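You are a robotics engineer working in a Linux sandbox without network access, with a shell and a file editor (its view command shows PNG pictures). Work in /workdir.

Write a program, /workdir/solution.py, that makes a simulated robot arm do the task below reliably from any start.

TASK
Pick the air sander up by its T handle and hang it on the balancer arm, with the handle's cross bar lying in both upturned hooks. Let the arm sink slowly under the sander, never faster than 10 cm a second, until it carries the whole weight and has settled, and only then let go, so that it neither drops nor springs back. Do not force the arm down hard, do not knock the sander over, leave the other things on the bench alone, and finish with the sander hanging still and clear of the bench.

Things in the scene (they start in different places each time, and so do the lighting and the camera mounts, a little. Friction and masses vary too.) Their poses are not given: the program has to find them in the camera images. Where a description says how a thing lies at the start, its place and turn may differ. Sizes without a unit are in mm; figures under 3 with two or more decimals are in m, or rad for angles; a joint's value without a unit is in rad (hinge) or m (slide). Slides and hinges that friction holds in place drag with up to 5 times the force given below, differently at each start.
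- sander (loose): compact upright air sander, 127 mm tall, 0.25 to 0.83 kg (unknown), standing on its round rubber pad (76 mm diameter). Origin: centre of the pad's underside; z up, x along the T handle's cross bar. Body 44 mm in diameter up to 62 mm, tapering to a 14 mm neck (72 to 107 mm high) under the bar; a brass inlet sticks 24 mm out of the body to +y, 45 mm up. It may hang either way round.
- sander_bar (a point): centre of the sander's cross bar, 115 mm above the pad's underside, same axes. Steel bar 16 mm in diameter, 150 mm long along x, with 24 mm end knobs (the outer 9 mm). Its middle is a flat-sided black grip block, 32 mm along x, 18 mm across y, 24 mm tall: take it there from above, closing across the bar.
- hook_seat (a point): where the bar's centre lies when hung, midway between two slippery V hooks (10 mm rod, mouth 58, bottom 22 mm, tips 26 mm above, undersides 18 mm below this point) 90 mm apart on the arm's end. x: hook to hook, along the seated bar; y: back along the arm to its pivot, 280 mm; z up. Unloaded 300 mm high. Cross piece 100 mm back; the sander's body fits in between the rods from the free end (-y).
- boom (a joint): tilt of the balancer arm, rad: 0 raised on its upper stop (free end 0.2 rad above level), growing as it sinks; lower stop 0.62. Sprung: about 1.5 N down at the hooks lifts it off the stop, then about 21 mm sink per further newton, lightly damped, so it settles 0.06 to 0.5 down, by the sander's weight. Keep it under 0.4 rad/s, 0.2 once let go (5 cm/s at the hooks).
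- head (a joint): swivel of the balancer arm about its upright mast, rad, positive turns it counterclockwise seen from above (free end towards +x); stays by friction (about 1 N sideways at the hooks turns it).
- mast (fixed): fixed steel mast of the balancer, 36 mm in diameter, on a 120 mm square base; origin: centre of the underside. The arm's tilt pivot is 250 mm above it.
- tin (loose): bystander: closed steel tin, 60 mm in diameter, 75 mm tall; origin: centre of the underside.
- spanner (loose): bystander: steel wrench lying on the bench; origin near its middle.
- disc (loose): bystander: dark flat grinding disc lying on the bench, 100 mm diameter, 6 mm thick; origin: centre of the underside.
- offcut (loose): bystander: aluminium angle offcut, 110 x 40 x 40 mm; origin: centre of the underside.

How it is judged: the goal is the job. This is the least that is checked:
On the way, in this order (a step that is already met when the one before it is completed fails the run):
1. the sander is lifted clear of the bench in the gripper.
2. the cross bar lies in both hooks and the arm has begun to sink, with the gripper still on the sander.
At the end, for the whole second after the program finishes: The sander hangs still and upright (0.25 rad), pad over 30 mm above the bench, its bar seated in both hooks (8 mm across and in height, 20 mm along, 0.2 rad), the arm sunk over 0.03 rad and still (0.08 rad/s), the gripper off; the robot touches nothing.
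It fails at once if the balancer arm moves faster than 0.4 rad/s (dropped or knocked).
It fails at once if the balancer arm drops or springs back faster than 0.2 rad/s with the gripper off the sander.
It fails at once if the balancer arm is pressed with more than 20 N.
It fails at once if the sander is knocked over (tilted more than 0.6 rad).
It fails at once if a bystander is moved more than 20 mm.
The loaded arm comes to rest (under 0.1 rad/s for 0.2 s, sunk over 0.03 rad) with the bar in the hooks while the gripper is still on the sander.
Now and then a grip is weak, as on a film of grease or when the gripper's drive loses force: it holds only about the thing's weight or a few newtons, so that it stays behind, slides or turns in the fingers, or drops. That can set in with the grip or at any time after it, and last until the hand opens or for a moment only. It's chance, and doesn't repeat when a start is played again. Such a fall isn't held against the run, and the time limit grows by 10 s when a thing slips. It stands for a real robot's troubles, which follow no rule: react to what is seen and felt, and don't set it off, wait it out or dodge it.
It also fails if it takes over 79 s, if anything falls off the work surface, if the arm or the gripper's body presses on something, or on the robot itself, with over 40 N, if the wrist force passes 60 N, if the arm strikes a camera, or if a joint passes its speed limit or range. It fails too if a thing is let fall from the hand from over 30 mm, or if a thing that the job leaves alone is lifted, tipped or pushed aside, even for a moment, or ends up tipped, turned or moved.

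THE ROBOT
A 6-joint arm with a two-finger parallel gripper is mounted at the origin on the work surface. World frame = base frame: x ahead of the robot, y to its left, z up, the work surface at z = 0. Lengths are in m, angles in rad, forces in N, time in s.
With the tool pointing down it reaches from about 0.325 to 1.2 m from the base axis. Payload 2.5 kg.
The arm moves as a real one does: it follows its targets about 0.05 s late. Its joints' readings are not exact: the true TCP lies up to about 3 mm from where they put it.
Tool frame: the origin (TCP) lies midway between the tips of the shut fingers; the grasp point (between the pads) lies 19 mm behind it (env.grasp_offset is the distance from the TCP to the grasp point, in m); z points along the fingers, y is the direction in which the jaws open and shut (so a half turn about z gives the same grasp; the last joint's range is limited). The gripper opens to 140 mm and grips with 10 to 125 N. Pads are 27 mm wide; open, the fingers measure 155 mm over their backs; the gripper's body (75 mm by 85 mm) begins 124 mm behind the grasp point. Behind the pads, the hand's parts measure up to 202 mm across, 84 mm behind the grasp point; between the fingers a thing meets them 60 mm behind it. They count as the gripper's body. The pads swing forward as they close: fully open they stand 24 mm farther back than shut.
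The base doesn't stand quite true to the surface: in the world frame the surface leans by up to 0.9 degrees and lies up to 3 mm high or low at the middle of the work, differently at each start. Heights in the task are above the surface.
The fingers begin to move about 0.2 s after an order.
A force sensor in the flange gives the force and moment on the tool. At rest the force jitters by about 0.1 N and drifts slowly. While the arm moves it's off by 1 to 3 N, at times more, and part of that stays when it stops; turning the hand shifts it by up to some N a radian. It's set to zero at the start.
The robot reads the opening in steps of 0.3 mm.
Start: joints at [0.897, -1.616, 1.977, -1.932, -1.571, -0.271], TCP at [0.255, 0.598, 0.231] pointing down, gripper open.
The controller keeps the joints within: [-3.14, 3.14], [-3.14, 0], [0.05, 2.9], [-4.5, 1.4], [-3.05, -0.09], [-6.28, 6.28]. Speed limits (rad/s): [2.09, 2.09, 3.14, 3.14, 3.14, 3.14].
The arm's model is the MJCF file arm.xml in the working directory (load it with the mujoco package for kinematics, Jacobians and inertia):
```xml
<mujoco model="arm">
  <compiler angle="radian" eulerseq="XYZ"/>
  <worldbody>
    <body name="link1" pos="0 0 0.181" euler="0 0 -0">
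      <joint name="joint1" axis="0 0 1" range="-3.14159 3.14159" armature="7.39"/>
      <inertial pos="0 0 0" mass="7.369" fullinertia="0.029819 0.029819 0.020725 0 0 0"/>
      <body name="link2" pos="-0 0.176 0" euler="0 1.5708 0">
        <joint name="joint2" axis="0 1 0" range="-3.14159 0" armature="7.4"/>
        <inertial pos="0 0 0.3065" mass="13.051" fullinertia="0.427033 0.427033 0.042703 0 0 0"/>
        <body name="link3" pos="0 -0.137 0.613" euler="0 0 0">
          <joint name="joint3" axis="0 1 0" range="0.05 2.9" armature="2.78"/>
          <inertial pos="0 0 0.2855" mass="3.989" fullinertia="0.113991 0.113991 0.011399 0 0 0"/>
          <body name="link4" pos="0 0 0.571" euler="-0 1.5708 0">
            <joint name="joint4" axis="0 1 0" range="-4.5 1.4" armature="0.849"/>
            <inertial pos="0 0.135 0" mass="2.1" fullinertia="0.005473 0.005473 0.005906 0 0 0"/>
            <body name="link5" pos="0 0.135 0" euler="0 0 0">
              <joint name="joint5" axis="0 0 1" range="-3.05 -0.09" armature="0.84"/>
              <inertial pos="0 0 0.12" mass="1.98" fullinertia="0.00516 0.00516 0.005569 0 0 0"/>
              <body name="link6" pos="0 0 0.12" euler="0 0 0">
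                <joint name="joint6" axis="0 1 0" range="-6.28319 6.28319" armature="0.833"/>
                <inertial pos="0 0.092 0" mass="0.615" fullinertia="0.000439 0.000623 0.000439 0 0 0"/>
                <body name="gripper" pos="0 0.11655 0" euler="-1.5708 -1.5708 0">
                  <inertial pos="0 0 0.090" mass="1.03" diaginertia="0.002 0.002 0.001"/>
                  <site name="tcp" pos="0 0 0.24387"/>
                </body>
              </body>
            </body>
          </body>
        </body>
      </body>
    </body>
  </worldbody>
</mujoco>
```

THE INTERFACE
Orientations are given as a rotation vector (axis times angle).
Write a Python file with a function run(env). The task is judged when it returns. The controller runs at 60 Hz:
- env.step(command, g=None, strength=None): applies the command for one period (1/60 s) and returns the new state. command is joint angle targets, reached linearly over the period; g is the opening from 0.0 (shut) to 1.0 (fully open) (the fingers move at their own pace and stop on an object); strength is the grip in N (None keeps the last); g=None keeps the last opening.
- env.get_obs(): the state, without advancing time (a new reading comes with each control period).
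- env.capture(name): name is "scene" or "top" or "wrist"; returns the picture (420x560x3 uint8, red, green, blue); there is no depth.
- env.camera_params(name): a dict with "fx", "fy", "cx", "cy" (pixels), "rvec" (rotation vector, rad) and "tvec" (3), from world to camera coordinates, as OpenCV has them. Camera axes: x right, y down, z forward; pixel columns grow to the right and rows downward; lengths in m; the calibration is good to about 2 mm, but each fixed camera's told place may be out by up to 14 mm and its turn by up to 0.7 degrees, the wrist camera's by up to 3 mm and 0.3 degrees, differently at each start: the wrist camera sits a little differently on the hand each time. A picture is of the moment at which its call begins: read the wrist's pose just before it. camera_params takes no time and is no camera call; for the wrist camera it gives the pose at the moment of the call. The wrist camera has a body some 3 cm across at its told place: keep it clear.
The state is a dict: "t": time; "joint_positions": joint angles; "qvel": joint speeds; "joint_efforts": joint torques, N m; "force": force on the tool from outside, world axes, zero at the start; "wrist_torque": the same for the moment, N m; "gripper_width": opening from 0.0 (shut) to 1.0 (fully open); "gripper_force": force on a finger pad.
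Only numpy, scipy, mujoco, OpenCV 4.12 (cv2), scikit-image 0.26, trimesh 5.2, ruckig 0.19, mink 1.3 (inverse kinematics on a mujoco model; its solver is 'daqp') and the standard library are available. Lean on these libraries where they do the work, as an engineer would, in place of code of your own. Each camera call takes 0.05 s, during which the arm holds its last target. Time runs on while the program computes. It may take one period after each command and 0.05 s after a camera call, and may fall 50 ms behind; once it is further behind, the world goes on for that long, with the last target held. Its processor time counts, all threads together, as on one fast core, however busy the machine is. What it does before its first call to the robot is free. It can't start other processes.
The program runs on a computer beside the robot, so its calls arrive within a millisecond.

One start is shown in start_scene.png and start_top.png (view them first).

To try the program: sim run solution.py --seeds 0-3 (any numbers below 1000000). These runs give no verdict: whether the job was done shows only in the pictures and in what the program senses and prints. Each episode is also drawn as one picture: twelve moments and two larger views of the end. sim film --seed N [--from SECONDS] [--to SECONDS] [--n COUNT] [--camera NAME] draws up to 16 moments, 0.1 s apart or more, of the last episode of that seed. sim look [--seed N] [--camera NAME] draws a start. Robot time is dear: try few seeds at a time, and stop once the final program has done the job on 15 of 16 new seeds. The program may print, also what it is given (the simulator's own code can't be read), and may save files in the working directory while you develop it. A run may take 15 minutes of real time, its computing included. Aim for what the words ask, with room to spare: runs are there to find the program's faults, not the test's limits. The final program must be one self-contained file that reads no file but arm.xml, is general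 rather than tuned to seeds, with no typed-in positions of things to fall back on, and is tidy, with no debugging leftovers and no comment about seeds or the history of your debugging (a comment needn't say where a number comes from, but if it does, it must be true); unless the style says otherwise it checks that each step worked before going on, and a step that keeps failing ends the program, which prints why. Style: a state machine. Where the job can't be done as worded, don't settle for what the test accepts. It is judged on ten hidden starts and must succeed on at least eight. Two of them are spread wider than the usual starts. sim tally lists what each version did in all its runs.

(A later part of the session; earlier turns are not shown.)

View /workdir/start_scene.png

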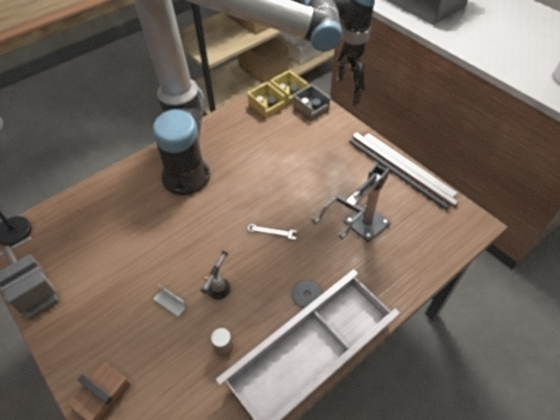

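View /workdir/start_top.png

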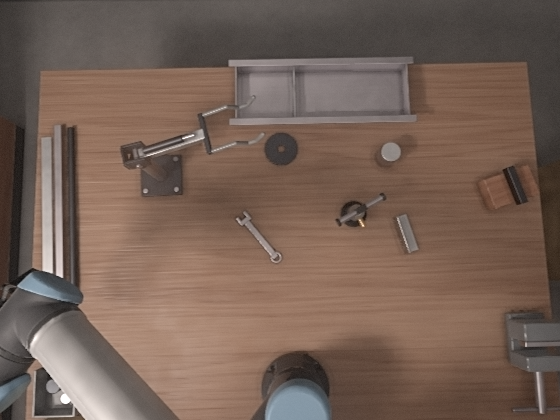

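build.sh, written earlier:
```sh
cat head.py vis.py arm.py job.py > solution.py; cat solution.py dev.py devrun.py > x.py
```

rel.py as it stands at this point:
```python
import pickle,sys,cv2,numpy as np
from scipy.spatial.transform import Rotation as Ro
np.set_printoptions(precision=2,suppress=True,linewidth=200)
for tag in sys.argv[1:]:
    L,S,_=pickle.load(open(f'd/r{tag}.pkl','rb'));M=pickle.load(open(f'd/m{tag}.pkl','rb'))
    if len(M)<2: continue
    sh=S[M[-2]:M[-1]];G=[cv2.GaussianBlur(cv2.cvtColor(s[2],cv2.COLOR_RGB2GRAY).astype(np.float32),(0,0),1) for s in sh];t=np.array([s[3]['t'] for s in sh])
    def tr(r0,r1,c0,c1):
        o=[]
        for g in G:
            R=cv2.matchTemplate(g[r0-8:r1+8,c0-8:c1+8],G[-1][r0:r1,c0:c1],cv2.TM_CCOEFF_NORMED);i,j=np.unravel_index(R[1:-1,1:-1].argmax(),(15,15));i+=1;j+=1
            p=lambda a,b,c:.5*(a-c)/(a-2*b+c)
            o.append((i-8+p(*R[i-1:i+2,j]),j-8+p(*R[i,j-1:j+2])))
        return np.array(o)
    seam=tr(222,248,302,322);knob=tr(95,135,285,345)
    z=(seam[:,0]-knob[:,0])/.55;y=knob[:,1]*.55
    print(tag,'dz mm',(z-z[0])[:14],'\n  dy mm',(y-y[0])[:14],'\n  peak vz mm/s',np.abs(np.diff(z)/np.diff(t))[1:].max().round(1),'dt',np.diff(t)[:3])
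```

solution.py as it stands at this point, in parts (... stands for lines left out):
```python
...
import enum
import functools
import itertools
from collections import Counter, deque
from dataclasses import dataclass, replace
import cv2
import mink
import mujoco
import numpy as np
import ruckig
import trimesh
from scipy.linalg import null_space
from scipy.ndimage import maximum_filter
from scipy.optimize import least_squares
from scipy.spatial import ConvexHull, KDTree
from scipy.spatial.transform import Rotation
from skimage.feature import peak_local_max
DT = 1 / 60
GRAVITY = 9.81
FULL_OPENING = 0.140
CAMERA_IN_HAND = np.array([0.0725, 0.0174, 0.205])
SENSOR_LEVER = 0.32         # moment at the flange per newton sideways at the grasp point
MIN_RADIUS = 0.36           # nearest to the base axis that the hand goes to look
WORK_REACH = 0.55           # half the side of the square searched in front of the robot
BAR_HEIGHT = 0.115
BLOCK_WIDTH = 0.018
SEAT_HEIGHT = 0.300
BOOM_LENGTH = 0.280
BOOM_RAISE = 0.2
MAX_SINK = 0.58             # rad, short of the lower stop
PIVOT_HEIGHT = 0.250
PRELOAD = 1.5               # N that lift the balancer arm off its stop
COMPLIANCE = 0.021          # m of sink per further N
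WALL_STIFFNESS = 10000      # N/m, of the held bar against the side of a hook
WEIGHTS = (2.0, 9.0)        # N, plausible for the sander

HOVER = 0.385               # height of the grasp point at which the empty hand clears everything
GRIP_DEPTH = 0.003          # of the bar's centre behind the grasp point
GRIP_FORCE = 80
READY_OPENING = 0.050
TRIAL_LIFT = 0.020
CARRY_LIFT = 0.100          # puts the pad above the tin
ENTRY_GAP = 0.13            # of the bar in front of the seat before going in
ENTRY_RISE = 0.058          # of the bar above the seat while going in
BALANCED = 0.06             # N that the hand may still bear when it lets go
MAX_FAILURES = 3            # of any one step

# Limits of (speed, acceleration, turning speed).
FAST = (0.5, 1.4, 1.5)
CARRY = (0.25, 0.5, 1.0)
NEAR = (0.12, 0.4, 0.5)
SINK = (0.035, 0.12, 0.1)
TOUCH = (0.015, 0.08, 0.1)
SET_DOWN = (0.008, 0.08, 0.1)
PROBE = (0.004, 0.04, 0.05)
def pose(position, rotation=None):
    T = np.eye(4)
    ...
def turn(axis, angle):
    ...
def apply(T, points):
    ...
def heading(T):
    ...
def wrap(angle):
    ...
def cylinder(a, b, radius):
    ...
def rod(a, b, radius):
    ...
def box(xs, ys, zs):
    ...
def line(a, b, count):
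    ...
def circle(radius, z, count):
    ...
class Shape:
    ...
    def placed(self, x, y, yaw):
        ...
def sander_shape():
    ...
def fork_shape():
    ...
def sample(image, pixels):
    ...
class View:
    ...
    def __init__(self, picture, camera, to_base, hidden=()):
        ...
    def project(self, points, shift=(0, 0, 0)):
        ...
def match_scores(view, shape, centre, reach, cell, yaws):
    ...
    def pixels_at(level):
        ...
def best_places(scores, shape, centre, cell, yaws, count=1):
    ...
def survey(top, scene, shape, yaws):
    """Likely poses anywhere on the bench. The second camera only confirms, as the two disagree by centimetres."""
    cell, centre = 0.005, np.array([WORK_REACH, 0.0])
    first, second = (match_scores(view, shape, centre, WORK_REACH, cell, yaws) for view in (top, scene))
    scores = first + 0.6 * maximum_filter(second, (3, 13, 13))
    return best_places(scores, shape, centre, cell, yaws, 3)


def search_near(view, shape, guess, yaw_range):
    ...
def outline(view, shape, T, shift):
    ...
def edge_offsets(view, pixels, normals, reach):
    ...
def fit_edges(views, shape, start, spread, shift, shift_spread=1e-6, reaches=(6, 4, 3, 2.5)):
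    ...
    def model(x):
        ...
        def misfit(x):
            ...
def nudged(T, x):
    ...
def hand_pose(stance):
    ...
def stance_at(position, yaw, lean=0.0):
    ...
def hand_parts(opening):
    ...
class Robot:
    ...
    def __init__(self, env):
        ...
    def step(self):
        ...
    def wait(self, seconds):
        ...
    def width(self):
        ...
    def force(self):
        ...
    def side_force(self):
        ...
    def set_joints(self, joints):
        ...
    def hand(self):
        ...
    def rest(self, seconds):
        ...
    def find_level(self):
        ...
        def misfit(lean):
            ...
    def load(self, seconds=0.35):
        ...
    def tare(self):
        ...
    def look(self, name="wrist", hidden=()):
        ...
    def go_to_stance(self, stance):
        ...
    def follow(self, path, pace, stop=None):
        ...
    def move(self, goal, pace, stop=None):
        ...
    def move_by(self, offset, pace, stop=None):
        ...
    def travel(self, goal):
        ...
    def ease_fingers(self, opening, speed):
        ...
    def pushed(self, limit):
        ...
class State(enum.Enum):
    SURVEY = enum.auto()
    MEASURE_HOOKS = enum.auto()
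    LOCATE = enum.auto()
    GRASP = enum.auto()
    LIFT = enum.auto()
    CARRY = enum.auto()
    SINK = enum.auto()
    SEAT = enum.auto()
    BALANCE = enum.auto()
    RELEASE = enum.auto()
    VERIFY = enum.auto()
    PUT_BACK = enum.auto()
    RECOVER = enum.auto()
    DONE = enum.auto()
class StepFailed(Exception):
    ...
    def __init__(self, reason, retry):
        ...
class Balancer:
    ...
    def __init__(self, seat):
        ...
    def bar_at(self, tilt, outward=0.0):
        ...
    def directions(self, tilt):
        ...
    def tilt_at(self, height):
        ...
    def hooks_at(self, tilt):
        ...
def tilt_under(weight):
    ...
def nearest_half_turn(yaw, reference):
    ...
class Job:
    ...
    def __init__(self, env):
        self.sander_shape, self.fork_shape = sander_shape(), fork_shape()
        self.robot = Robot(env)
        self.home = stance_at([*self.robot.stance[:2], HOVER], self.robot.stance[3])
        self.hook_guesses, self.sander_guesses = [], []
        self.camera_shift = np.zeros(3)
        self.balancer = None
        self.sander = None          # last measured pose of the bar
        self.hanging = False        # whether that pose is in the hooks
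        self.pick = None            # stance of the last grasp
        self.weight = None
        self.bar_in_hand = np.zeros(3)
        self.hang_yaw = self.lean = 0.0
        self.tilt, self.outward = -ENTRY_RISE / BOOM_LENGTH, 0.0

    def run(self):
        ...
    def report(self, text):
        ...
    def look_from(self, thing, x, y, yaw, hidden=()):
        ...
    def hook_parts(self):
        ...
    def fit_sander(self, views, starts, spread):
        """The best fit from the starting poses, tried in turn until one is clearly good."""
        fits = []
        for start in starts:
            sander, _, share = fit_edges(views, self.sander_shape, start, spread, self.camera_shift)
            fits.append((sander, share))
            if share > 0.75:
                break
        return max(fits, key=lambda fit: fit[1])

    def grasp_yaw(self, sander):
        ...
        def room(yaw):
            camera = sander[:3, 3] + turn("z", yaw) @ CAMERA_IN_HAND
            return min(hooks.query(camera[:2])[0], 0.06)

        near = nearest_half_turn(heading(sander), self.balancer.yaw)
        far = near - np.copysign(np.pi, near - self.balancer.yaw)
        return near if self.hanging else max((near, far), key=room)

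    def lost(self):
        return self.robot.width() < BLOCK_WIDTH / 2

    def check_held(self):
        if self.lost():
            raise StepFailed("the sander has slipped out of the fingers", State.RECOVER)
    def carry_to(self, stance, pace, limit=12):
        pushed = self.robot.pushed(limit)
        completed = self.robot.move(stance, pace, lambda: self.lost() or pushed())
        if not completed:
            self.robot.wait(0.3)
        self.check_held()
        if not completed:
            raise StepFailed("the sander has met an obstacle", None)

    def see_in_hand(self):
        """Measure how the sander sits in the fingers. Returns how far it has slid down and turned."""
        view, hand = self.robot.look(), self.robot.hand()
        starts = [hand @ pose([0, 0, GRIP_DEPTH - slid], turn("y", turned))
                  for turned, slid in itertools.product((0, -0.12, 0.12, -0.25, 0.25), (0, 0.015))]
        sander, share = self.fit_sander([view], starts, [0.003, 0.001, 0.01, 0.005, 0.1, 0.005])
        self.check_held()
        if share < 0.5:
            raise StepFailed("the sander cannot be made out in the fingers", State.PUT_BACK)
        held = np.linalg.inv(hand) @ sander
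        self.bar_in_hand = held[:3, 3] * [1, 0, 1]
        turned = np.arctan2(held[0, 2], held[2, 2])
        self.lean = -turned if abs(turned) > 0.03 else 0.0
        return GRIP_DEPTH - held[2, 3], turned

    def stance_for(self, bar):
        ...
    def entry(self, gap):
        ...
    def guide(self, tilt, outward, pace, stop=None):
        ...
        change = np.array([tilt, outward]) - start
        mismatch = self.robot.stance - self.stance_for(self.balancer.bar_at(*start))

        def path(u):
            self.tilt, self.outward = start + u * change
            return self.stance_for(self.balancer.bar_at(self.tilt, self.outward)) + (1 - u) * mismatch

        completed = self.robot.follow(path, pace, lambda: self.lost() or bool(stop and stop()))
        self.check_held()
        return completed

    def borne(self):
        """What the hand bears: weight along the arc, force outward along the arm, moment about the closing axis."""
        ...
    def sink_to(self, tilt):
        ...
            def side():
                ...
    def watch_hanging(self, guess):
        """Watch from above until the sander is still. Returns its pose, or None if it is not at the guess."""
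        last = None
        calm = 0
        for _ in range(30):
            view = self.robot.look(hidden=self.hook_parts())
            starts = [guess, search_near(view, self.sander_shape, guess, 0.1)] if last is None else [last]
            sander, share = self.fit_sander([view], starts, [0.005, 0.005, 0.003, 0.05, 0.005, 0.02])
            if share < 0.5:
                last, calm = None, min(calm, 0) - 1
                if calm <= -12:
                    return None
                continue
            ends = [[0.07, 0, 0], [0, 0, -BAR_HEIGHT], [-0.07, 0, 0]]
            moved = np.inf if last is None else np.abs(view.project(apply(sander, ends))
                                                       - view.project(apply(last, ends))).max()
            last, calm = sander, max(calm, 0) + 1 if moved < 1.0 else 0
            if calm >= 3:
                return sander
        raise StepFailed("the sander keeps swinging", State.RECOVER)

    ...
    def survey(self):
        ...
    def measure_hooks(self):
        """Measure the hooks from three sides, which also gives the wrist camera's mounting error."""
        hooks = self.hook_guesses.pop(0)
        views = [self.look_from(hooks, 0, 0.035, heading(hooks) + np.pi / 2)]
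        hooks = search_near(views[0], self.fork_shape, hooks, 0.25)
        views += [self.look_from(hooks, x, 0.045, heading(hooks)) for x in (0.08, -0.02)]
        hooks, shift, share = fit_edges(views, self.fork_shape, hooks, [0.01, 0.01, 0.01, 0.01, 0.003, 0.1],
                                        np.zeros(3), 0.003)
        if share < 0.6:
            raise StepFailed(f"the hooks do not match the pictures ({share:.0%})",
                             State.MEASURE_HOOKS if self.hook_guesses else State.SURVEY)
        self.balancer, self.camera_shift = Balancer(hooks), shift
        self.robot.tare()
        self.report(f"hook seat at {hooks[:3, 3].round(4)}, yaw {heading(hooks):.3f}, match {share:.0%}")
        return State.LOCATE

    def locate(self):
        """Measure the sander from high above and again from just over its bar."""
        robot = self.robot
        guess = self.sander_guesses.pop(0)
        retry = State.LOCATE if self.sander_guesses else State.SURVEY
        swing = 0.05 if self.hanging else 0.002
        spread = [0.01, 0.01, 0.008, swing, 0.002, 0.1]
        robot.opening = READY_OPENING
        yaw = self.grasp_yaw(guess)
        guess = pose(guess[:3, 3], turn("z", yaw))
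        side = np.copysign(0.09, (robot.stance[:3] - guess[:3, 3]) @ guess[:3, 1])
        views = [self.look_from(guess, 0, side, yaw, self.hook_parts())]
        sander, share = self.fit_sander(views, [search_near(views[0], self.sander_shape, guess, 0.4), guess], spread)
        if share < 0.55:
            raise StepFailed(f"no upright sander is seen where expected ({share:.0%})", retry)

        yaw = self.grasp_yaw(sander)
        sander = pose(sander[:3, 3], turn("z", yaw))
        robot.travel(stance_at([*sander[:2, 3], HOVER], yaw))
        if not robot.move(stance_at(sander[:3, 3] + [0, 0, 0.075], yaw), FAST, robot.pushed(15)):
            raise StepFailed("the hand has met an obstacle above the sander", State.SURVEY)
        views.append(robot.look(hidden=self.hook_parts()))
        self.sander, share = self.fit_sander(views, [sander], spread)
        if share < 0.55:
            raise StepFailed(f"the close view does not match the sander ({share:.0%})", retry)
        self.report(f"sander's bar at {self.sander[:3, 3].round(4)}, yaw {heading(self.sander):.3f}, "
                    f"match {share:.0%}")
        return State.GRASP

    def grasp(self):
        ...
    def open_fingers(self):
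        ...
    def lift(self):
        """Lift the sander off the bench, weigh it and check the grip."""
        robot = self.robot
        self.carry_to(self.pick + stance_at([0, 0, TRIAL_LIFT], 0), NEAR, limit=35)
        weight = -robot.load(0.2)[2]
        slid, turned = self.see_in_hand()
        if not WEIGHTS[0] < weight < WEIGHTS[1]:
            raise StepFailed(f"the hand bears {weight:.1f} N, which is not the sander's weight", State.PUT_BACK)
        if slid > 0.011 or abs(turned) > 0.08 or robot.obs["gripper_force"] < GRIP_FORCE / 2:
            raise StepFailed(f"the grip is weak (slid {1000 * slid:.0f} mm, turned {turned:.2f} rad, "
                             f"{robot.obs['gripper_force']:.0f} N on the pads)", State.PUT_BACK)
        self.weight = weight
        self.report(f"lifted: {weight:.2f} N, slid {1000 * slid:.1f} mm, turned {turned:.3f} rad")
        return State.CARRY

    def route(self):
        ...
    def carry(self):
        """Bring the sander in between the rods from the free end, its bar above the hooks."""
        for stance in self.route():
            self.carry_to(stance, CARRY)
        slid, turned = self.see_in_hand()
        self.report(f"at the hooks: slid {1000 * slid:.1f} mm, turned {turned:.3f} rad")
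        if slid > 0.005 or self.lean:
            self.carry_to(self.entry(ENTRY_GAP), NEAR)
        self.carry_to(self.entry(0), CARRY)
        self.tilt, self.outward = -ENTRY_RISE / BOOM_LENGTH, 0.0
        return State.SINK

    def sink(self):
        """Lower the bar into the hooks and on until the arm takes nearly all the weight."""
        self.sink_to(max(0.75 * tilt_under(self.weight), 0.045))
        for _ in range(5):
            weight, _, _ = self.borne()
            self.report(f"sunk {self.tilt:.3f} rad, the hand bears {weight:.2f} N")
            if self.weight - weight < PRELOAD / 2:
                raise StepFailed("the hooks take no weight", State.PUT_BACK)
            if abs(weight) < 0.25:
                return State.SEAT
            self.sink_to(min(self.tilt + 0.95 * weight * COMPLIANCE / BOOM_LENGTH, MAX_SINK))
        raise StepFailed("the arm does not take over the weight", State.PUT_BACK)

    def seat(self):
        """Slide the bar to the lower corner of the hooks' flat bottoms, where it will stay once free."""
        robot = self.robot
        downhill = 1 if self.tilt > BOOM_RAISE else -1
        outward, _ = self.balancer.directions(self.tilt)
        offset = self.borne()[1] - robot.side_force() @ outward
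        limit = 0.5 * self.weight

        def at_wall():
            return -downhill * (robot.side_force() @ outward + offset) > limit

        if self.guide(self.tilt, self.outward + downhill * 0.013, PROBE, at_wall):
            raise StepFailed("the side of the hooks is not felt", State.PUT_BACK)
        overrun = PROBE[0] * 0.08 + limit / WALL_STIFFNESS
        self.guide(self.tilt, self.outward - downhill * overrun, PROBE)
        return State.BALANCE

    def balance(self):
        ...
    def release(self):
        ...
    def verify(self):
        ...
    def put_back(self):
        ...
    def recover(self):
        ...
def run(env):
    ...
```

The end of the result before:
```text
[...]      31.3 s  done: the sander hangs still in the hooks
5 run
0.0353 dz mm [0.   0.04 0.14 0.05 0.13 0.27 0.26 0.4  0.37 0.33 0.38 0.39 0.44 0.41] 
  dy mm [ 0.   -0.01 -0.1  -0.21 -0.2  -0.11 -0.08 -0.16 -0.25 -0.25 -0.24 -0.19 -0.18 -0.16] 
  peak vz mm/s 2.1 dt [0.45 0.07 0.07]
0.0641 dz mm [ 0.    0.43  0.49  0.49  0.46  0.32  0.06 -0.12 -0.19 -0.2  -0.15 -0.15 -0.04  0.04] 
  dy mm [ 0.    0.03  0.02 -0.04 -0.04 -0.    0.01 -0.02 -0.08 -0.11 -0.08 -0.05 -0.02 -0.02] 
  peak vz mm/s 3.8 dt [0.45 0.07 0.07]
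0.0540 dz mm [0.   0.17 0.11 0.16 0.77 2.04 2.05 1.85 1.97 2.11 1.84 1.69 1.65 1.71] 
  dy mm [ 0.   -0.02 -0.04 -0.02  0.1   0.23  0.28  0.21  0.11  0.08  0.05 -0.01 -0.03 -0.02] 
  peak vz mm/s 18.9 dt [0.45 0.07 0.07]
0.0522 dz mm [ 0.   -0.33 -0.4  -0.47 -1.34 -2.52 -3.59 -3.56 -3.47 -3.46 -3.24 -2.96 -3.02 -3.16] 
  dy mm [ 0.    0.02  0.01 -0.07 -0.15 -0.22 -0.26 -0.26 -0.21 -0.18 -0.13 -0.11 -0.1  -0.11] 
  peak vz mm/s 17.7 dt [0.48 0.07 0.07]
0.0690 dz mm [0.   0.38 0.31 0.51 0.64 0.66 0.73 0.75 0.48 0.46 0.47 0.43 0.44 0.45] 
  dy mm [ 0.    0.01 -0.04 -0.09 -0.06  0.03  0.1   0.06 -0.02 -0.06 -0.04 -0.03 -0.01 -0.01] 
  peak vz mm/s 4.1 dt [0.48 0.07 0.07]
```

```bash
cd /workdir; cat > fault.py <<'E'

class Faulty(Spy):
    mode=None; n=0; on=False
    def step(s,q,g=None,st=None):
        if s.on:
            if g>.16: s.on=False
            elif s.n>0: s.n-=1; g=s.gap/140
        return Spy.step(s,q,g,st)
def run(env):
    e=Faulty(env); j=Job(e); case=open('case.txt').read().split(); tag='%.4f'%env.camera_params('top')['tvec'][0]
    case=dict(zip(case[::2],case[1::2]))[tag]; print('case',case); done=[]
    def inject(n,gap=19.5):
        if not done: done.append(1); e.on=True; e.n=n; e.gap=gap; print('inject',j.robot.obs['t'])
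    def before(name,f):
        o=getattr(j,name)
        def w(*a,**k): f(); return o(*a,**k)
        setattr(j,name,w)
    if case=='behind': before('lift',lambda:(inject(10**6),j.robot.wait(.3)))
    if case=='lowdrop': before('see_in_hand',lambda:inject(30))
    if case=='slide': before('carry',lambda:inject(3,21))
    if case=='hookdrop':
        def f():
            if not done: inject(90,40); j.robot.wait(.5); j.robot.move_by([0,0,.045],NEAR); j.robot.wait(1.2)
        before('seat',f)
    if case=='putback':
        def f():
            if not done: done.append(1); raise StepFailed('injected',State.PUT_BACK)
        before('seat',f)
    if case=='highdrop':
        o=j.route
        def f():
            if j.robot.stance[2]>.3: inject(30); j.robot.wait(.9)
        before('see_in_hand',f)
    try: j.run()
    finally: pickle.dump((e.log,e.shots,[]),open(f'd/f{tag}.pkl','wb'))
E
cat solution.py dev.py fault.py > y.py; echo "0.0353 behind 0.0641 lowdrop 0.0540 slide 0.0522 hookdrop 0.0690 putback 0.0529 highdrop" > case.txt; sim run y.py --seeds 2,3,4,5,7,9
```

```text
seed 2: ran (42.82 s, 1.12 s of it while the program computed)
  peaks (forces smoothed over 0.04 s; joint_speed as a share of its limit): {'wrist_N': 8.48, 'joint_speed': 0.48}
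  printed:
    case behind
      7.9 s  hook seat at [0.5334 0.1488 0.2956], yaw -0.057, match 88%
     11.5 s  sander's bar at [ 0.4746 -0.1232  0.1115], yaw 0.922, match 82%
    inject 13.4833
     15.0 s  LIFT failed: the hand bears 0.0 N, which is not the sander's weight
     20.5 s  sander's bar at [ 0.4746 -0.1231  0.1115], yaw 0.917, match 80%
     24.0 s  lifted: 6.21 N, slid -1.0 mm, turned -0.001 rad
     27.1 s  at the hooks: slid -1.2 mm, turned -0.001 rad
     33.0 s  sunk 0.265 rad, the hand bears 1.10 N
     34.6 s  sunk 0.343 rad, the hand bears -0.05 N
     37.3 s  sunk 0.343 rad, out 3.6 mm: the hand bears 0.10 N down, -0.27 N outward, 0.023 N m
     38.3 s  sunk 0.349 rad, out 3.6 mm: the hand bears -0.00 N down, -0.44 N outward, 0.023 N m
     41.1 s  hanging [-0.5  0.4 -1.5] mm from where it was let go, 0.007 rad from upright
     41.5 s  done: the sander hangs still in the hooks
seed 3: ran (40.28 s, 2.42 s of it while the program computed)
  peaks (forces smoothed over 0.04 s; joint_speed as a share of its limit): {'wrist_N': 6.62, 'joint_speed': 0.52}
  printed:
    case highdrop
      8.1 s  hook seat at [0.59   0.0535 0.2903], yaw -0.158, match 90%
     12.1 s  sander's bar at [ 0.4803 -0.2734  0.1042], yaw 1.136, match 81%
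     15.3 s  lifted: 3.16 N, slid -3.6 mm, turned 0.003 rad
    inject 18.5667
     19.7 s  CARRY failed: the sander has slipped out of the fingers
     28.9 s  hook seat at [0.59   0.0535 0.2903], yaw -0.158, match 90%
     31.0 s  LOCATE failed: no upright sander is seen where expected (49%)
     34.8 s  LOCATE failed: no upright sander is seen where expected (12%)
     38.8 s  LOCATE failed: no upright sander is seen where expected (19%)
     38.8 s  giving up, because no upright sander is seen where expected (19%)
seed 4: ran (42.68 s, 1.23 s of it while the program computed)
  peaks (forces smoothed over 0.04 s; joint_speed as a share of its limit): {'wrist_N': 9.2, 'joint_speed': 0.47}
  printed:
    case lowdrop
      8.1 s  hook seat at [0.5785 0.0749 0.3045], yaw -0.049, match 96%
     12.0 s  sander's bar at [ 0.4381 -0.1241  0.1208], yaw 1.374, match 76%
    inject 14.9667
     15.2 s  LIFT failed: the grip is weak (slid 1 mm, turned 0.00 rad, 12 N on the pads)
     20.6 s  sander's bar at [ 0.4386 -0.1237  0.1204], yaw 1.375, match 72%
     23.8 s  lifted: 5.52 N, slid 0.4 mm, turned 0.005 rad
     27.3 s  at the hooks: slid -0.5 mm, turned -0.001 rad
     32.9 s  sunk 0.226 rad, the hand bears 1.03 N
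     34.4 s  sunk 0.299 rad, the hand bears 0.02 N
     37.1 s  sunk 0.299 rad, out 3.6 mm: the hand bears 0.13 N down, -0.48 N outward, 0.042 N m
     38.2 s  sunk 0.307 rad, out 3.5 mm: the hand bears 0.01 N down, -0.52 N outward, 0.031 N m
     41.0 s  hanging [-0.2 -0.  -0.8] mm from where it was let go, 0.005 rad from upright
     41.4 s  done: the sander hangs still in the hooks
seed 5: ran (33.71 s, 1.18 s of it while the program computed)
  peaks (forces smoothed over 0.04 s; joint_speed as a share of its limit): {'wrist_N': 15.24, 'joint_speed': 0.5}
  printed:
    case slide
      8.0 s  hook seat at [0.5085 0.1024 0.297 ], yaw -0.237, match 91%
     11.2 s  sander's bar at [ 0.5545 -0.3044  0.1136], yaw -0.776, match 73%
     14.4 s  lifted: 8.15 N, slid -1.0 mm, turned -0.002 rad
    inject 14.3917
     17.5 s  at the hooks: slid 14.7 mm, turned -0.002 rad
     24.8 s  sunk 0.374 rad, the hand bears 1.30 N
     26.5 s  sunk 0.467 rad, the hand bears -0.13 N
     29.1 s  sunk 0.467 rad, out 2.5 mm: the hand bears -0.03 N down, -0.50 N outward, -0.041 N m
     32.0 s  hanging [-0.6  0.7 -4.3] mm from where it was let go, 0.010 rad from upright
     32.4 s  done: the sander hangs still in the hooks
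seed 7: ran (39.48 s, 0.68 s of it while the program computed)
  peaks (forces smoothed over 0.04 s; joint_speed as a share of its limit): {'wrist_N': 6.71, 'joint_speed': 0.52}
  printed:
    case hookdrop
      7.2 s  hook seat at [0.4596 0.2225 0.2969], yaw -0.144, match 95%
     11.0 s  sander's bar at [ 0.5626 -0.302   0.1135], yaw 0.388, match 78%
     14.1 s  lifted: 5.14 N, slid -0.6 mm, turned 0.001 rad
     17.7 s  at the hooks: slid -0.6 mm, turned 0.001 rad
     23.1 s  sunk 0.205 rad, the hand bears 0.85 N
     24.6 s  sunk 0.266 rad, the hand bears 0.06 N
    inject 24.5917
     27.7 s  SEAT failed: the sander has slipped out of the fingers
     31.7 s  sander's bar at [0.458  0.2187 0.2204], yaw -0.142, match 77%
     35.0 s  sunk 0.274 rad, out 0.7 mm: the hand bears -0.01 N down, 0.10 N outward, 0.015 N m
     37.8 s  hanging [-0.5 -0.3 -0.5] mm from where it was let go, 0.026 rad from upright
     38.2 s  done: the sander hangs still in the hooks
seed 9: ran (70.44 s, 1.44 s of it while the program computed)
  peaks (forces smoothed over 0.04 s; joint_speed as a share of its limit): {'wrist_N': 11.85, 'joint_speed': 0.6}
  printed:
    case putback
      7.5 s  hook seat at [0.5232 0.0381 0.3046], yaw 0.130, match 89%
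     10.2 s  sander's bar at [ 0.4705 -0.1521  0.1218], yaw -0.114, match 79%
     13.4 s  lifted: 4.99 N, slid -0.1 mm, turned -0.007 rad
     15.8 s  at the hooks: slid -2.0 mm, turned -0.005 rad
     21.2 s  sunk 0.196 rad, the hand bears 0.71 N
     22.6 s  sunk 0.247 rad, the hand bears 0.03 N
     22.6 s  SEAT failed: injected
     46.9 s  hook seat at [0.5232 0.0381 0.3048], yaw 0.130, match 89%
     49.6 s  sander's bar at [ 0.4708 -0.152   0.122 ], yaw -0.118, match 79%
     52.8 s  lifted: 4.97 N, slid 0.2 mm, turned -0.007 rad
     55.2 s  at the hooks: slid -0.2 mm, turned -0.004 rad
     60.6 s  sunk 0.195 rad, the hand bears 0.80 N
     62.0 s  sunk 0.252 rad, the hand bears 0.03 N
     64.8 s  sunk 0.252 rad, out 3.7 mm: the hand bears 0.16 N down, -0.57 N outward, -0.003 N m
     65.9 s  sunk 0.262 rad, out 3.7 mm: the hand bears -0.01 N down, -0.82 N outward, 0.002 N m
     68.7 s  hanging [-0.1  0.8 -0.9] mm from where it was let go, 0.014 rad from upright
     69.1 s  done: the sander hangs still in the hooks
seed 2 drawn, picture: /workdir/pics/film_18_2.png
seed 3 drawn, picture: /workdir/pics/film_18_3.png
seed 4 drawn, picture: /workdir/pics/film_18_4.png
seed 5 drawn, picture: /workdir/pics/film_18_5.png
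seed 7 drawn, picture: /workdir/pics/film_18_7.png
seed 9 drawn, picture: /workdir/pics/film_18_9.png
6 run
```

View /workdir/pics/film_18_3.png

```bash
cd /workdir; python - <<'E'
import pickle,cv2,numpy as np
L,S,_=pickle.load(open('d/f0.0529.pkl','rb'))
print([(s[0],round(s[3]['t'],1)) for s in S])
ims=[s[2][...,::-1] for s in S[-9:]]
cv2.imwrite('m.png',np.vstack([np.hstack(ims[i:i+3]) for i in (0,3,6)]))
E
```

View /workdir/m.png

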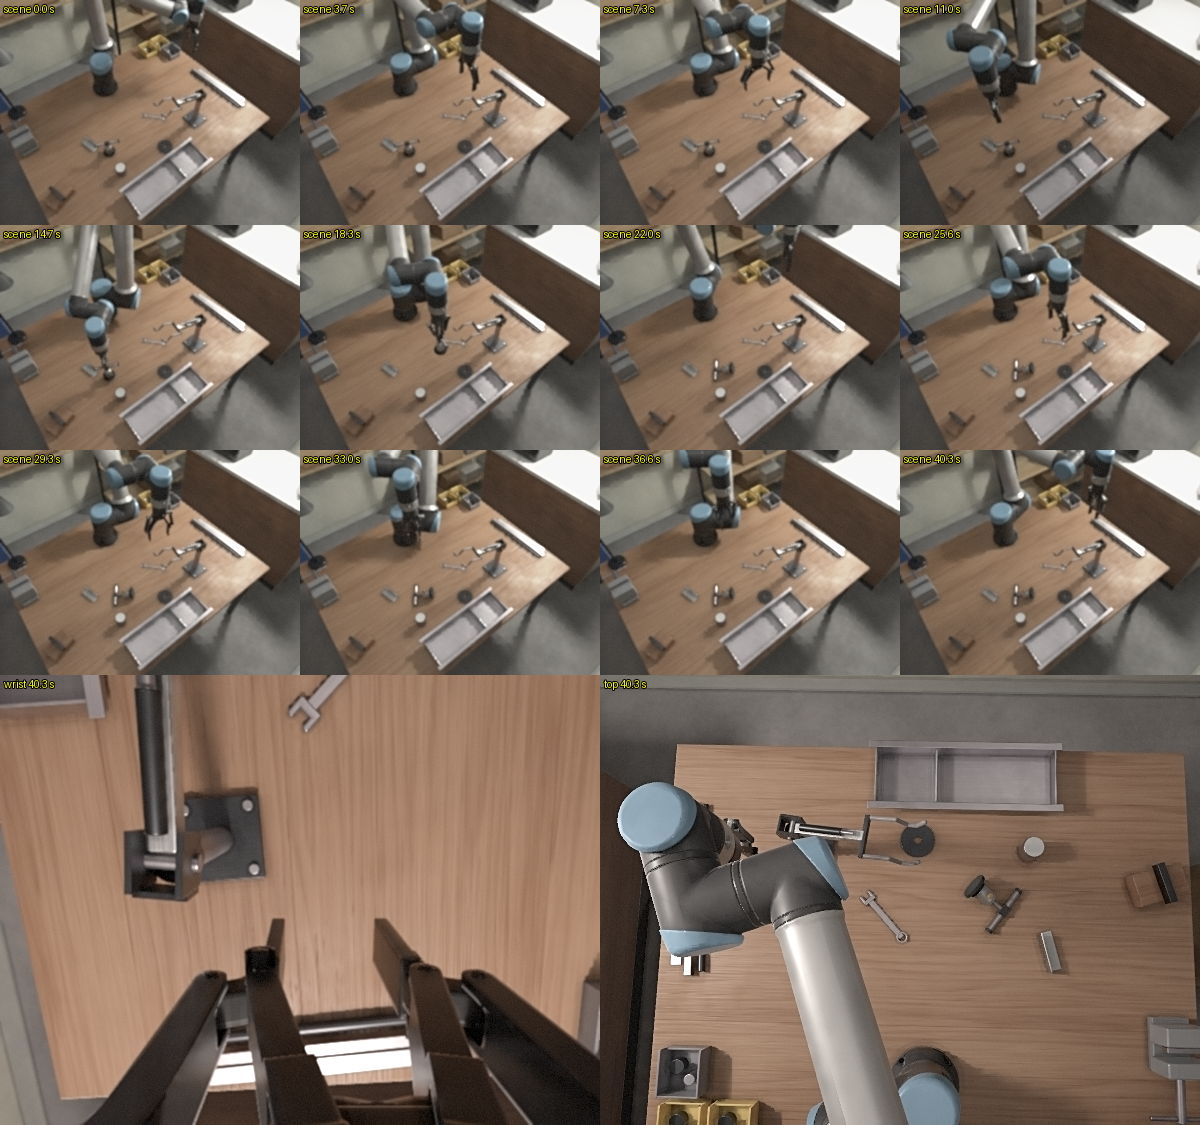

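```text
[('top', 1.2), ('scene', 1.3), ('wrist', 4.4), ('wrist', 6.3), ('wrist', 7.2), ('wrist', 10.2), ('wrist', 12.1), ('wrist', 15.2), ('wrist', 19.6), ('top', 22.5), ('scene', 22.5), ('wrist', 25.3), ('wrist', 27.2), ('wrist', 28.1), ('wrist', 30.9), ('wrist', 34.8), ('wrist', 38.8)]
```

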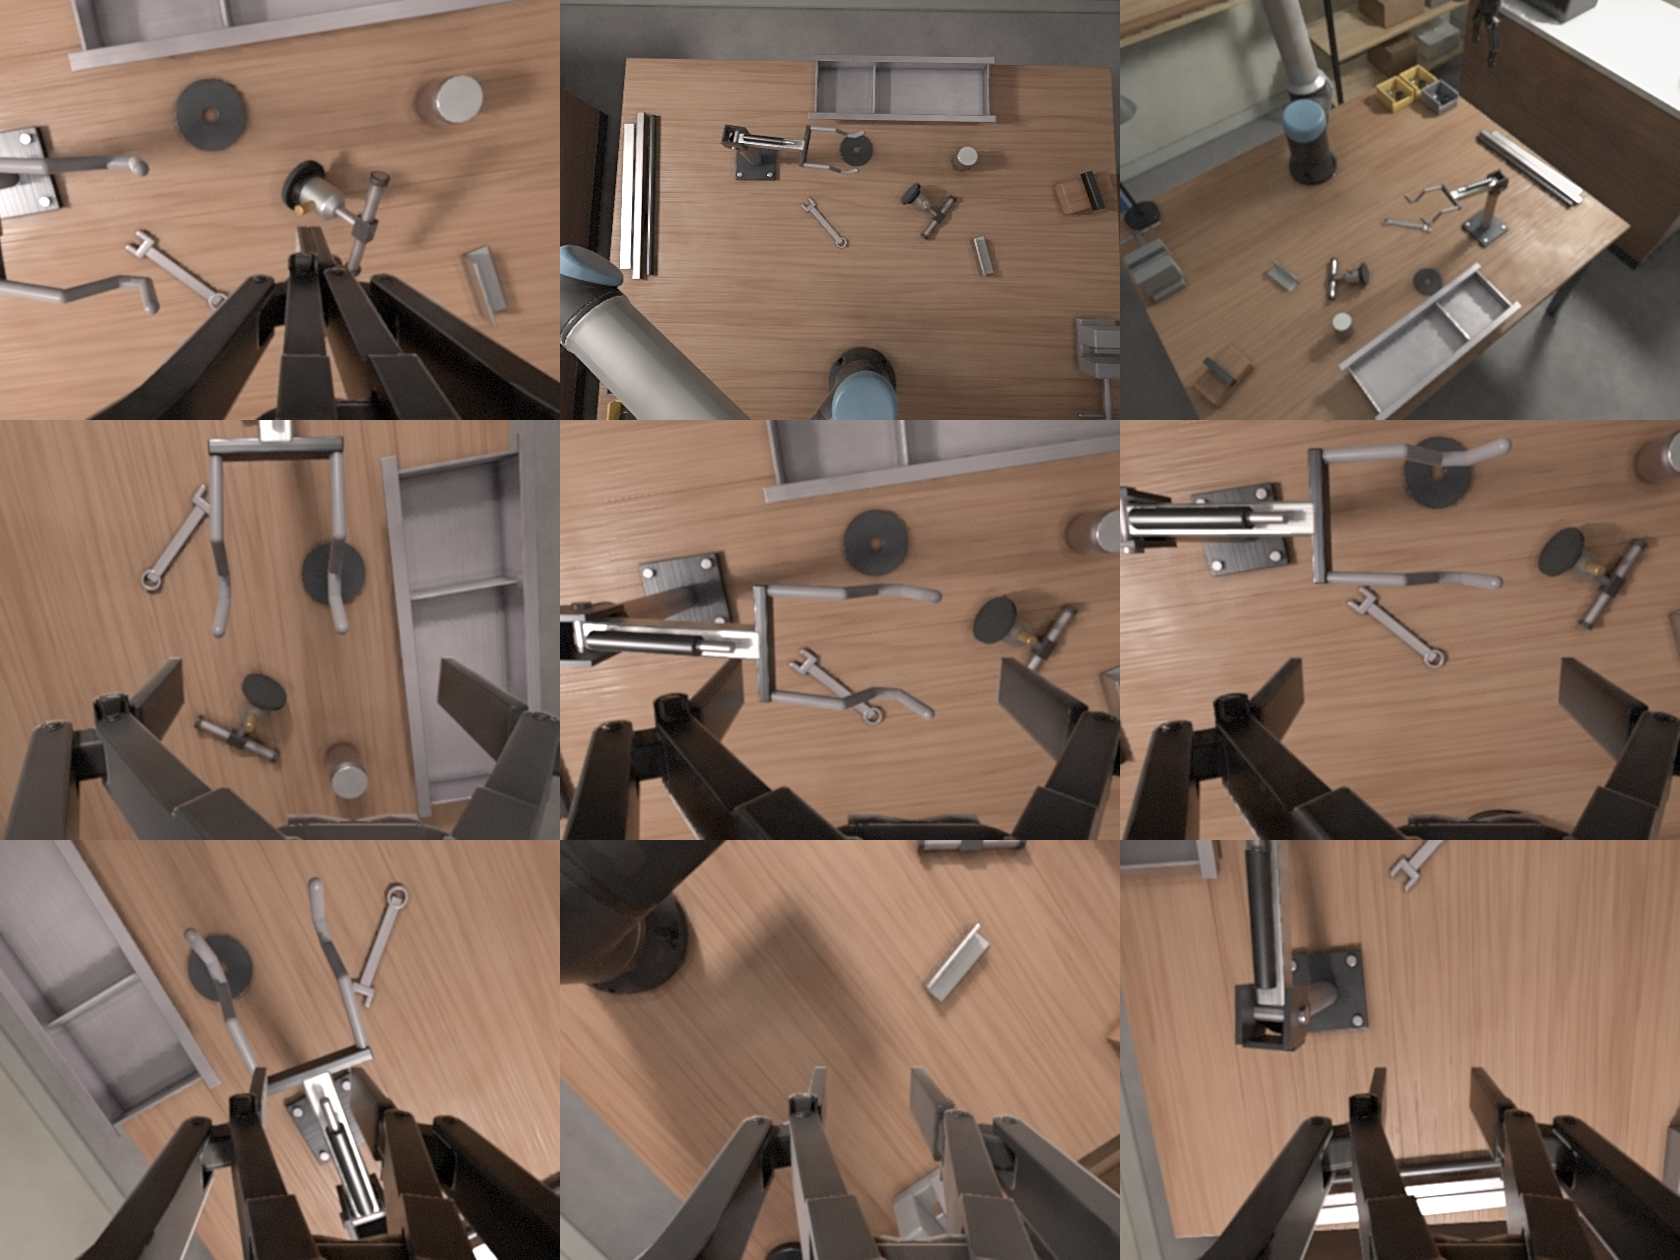

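```bash
cd /workdir; python - <<'E'
s=open('job.py').read()
a=s.index("    def lost(self)");b=s.index("    def see_in_hand")
s=s[:a]+'''    def watch_grip(self):
        """Squeeze harder if the pads lose force. True once the sander is out of the fingers."""
        if self.robot.obs["gripper_force"] < GRIP_FORCE / 2:
            self.robot.strength = FULL_FORCE
        return self.robot.width() < BLOCK_WIDTH / 2

    def check_held(self):
        if self.watch_grip():
            raise StepFailed("the sander has slipped out of the fingers", State.RECOVER)

    def carry_to(self, stance, pace, limit=12):
        """Move with the sander. After a jolt, go on only if the hand bears no more than the weight."""
        for _ in range(3):
            pushed = self.robot.pushed(limit)
            if self.robot.move(stance, pace, lambda: self.watch_grip() or pushed()):
                return
            self.check_held()
            load = self.robot.load(0.1)
            self.check_held()
            if np.hypot(*load[:2]) > 3 or not -WEIGHTS[1] < load[2] < 1:
                break
        raise StepFailed("the sander has met an obstacle", None)

'''+s[b:]
s=s.replace("self.lost() or","self.watch_grip() or")
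s=s.replace("        if slid > 0.005 or self.lean:\n","        if slid > 0.008 or self.lean:\n            self.robot.strength = FULL_FORCE\n")
s=s.replace("share < 0.55","share < GOOD_MATCH").replace("share < 0.6","share < GOOD_MATCH").replace("share < 0.5:","share < FAIR_MATCH:").replace("share > 0.75","share > CLEAR_MATCH")
s=s.replace("1 if self.tilt > BOOM_RAISE else -1","1 if tilt_under(self.weight) > BOOM_RAISE else -1").replace("self.weight), 0.045)","self.weight), 0.055)")
s=s.replace("-ENTRY_RISE / BOOM_LENGTH","ENTRY_TILT")
s=s.replace('''no upright sander is seen where expected ({share:.0%})"''','''no upright sander is seen (best match {share:.0%})"''')
a=s.index("        last = None\n        calm = 0");b=s.index('        raise StepFailed("the sander keeps swinging"')
s=s[:a]+'''        marks = [[0.07, 0, 0], [0, 0, -BAR_HEIGHT], [-0.07, 0, 0]]
        last, calm, misses = None, 0, 0
        for _ in range(30):
            view = self.robot.look(hidden=self.hook_parts())
            starts = [guess, search_near(view, self.sander_shape, guess, 0.1)] if last is None else [last]
            sander, share = self.fit_sander([view], starts, [0.005, 0.005, 0.003, 0.05, 0.005, 0.02])
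            if share < FAIR_MATCH:
                last, calm, misses = None, 0, misses + 1
                if misses == 12:
                    return None
                continue
            still = last is not None and np.allclose(view.project(apply(sander, marks)),
                                                     view.project(apply(last, marks)), rtol=0, atol=1.0)
            last, calm = sander, calm + 1 if still else 0
            if calm == 3:
                return sander
'''+s[b:]
open('job.py','w').write(s)
s=open('head.py').read()
s=s.replace("GRIP_FORCE = 80\n","GRIP_FORCE, FULL_FORCE = 80, 125\n").replace("BALANCED =","ENTRY_TILT = -ENTRY_RISE / BOOM_LENGTH\nBALANCED =")
s=s.replace("\n# Limits of","\n# Shares of a thing's outline that must be found in the pictures.\nFAIR_MATCH, GOOD_MATCH, CLEAR_MATCH = 0.5, 0.6, 0.75\n\n# Limits of")
open('head.py','w').write(s)
s=open('vis.py').read()
s=s.replace('''    return best_places(scores, shape, centre, cell, yaws, 3)''','''    places = best_places(scores, shape, centre, cell, yaws, 6)
    return [T for T in places if T[0, 3] > MIN_RADIUS / 2 and np.hypot(*T[:2, 3]) > MIN_RADIUS - 0.04][:3]''')
s=s.replace('''"""Likely poses anywhere on the bench. The second camera only confirms, as the two disagree by centimetres."""''','''"""Likely poses within reach, best first. The scene camera only confirms: the two can disagree by centimetres."""''')
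open('vis.py','w').write(s)
s=open('rel.py').read()
s=s.replace("z=(seam[:,0]-knob[:,0])/.55;","cp=tr(120,200,20,160);print('  cross piece px',(cp[:,1]-cp[0,1])[:14]);z=(seam[:,0]-knob[:,0])/.55;")
open('rel.py','w').write(s)
E
sh build.sh; python rel.py 0.0522 0.0540 0.0529 0.0783; python - <<'E'
import pickle,cv2,numpy as np
L,S,_=pickle.load(open('/workdir/d/r0.0522.pkl','rb'));M=pickle.load(open('/workdir/d/m0.0522.pkl','rb'))
ims=[S[M[0]+i][2][60:320,:,::-1] for i in (0,2,4,5,6,12)]
cv2.imwrite('/workdir/m.png',np.vstack([np.hstack(ims[i:i+3]) for i in (0,3)]))
E
awk 'length>120' solution.py
```

View /workdir/m.png

```text
  cross piece px [ 0.   -0.1  -0.11 -0.04  0.02  0.06  0.08  0.08  0.06  0.03 -0.   -0.01 -0.01 -0.  ]
0.0522 dz mm [ 0.   -0.33 -0.4  -0.47 -1.34 -2.52 -3.59 -3.56 -3.47 -3.46 -3.24 -2.96 -3.02 -3.16] 
  dy mm [ 0.    0.02  0.01 -0.07 -0.15 -0.22 -0.26 -0.26 -0.21 -0.18 -0.13 -0.11 -0.1  -0.11] 
  peak vz mm/s 17.7 dt [0.48 0.07 0.07]
  cross piece px [ 0.   -0.13 -0.09 -0.09 -0.11 -0.13 -0.14 -0.13 -0.12 -0.09 -0.09 -0.08 -0.08 -0.09]
0.0540 dz mm [0.   0.17 0.11 0.16 0.77 2.04 2.05 1.85 1.97 2.11 1.84 1.69 1.65 1.71] 
  dy mm [ 0.   -0.02 -0.04 -0.02  0.1   0.23  0.28  0.21  0.11  0.08  0.05 -0.01 -0.03 -0.02] 
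  peak vz mm/s 18.9 dt [0.45 0.07 0.07]
  cross piece px [ 0.   -0.07 -0.13 -0.23 -0.3  -0.31 -0.3  -0.27 -0.24 -0.23 -0.23 -0.23 -0.24 -0.25]
0.0529 dz mm [ 0.    0.43  0.8   1.14  1.35  0.36 -0.75 -0.72 -0.78 -0.66 -0.68 -0.76 -0.71 -0.72] 
  dy mm [0.   0.01 0.04 0.05 0.05 0.05 0.05 0.05 0.06 0.05 0.05 0.05 0.06 0.05] 
  peak vz mm/s 16.7 dt [0.42 0.07 0.07]
  cross piece px [ 0.   -0.06  0.02  0.06  0.12  0.14  0.13  0.1   0.09  0.1   0.11  0.11  0.11  0.12]
0.0783 dz mm [ 0.   -0.16 -0.03  0.34  0.52  0.39  0.46  0.39  0.28  0.44  0.4   0.49  0.35  0.4 ] 
  dy mm [0.   0.13 0.19 0.23 0.21 0.16 0.17 0.18 0.2  0.19 0.18 0.19 0.18 0.19] 
  peak vz mm/s 5.5 dt [0.53 0.07 0.07]
```

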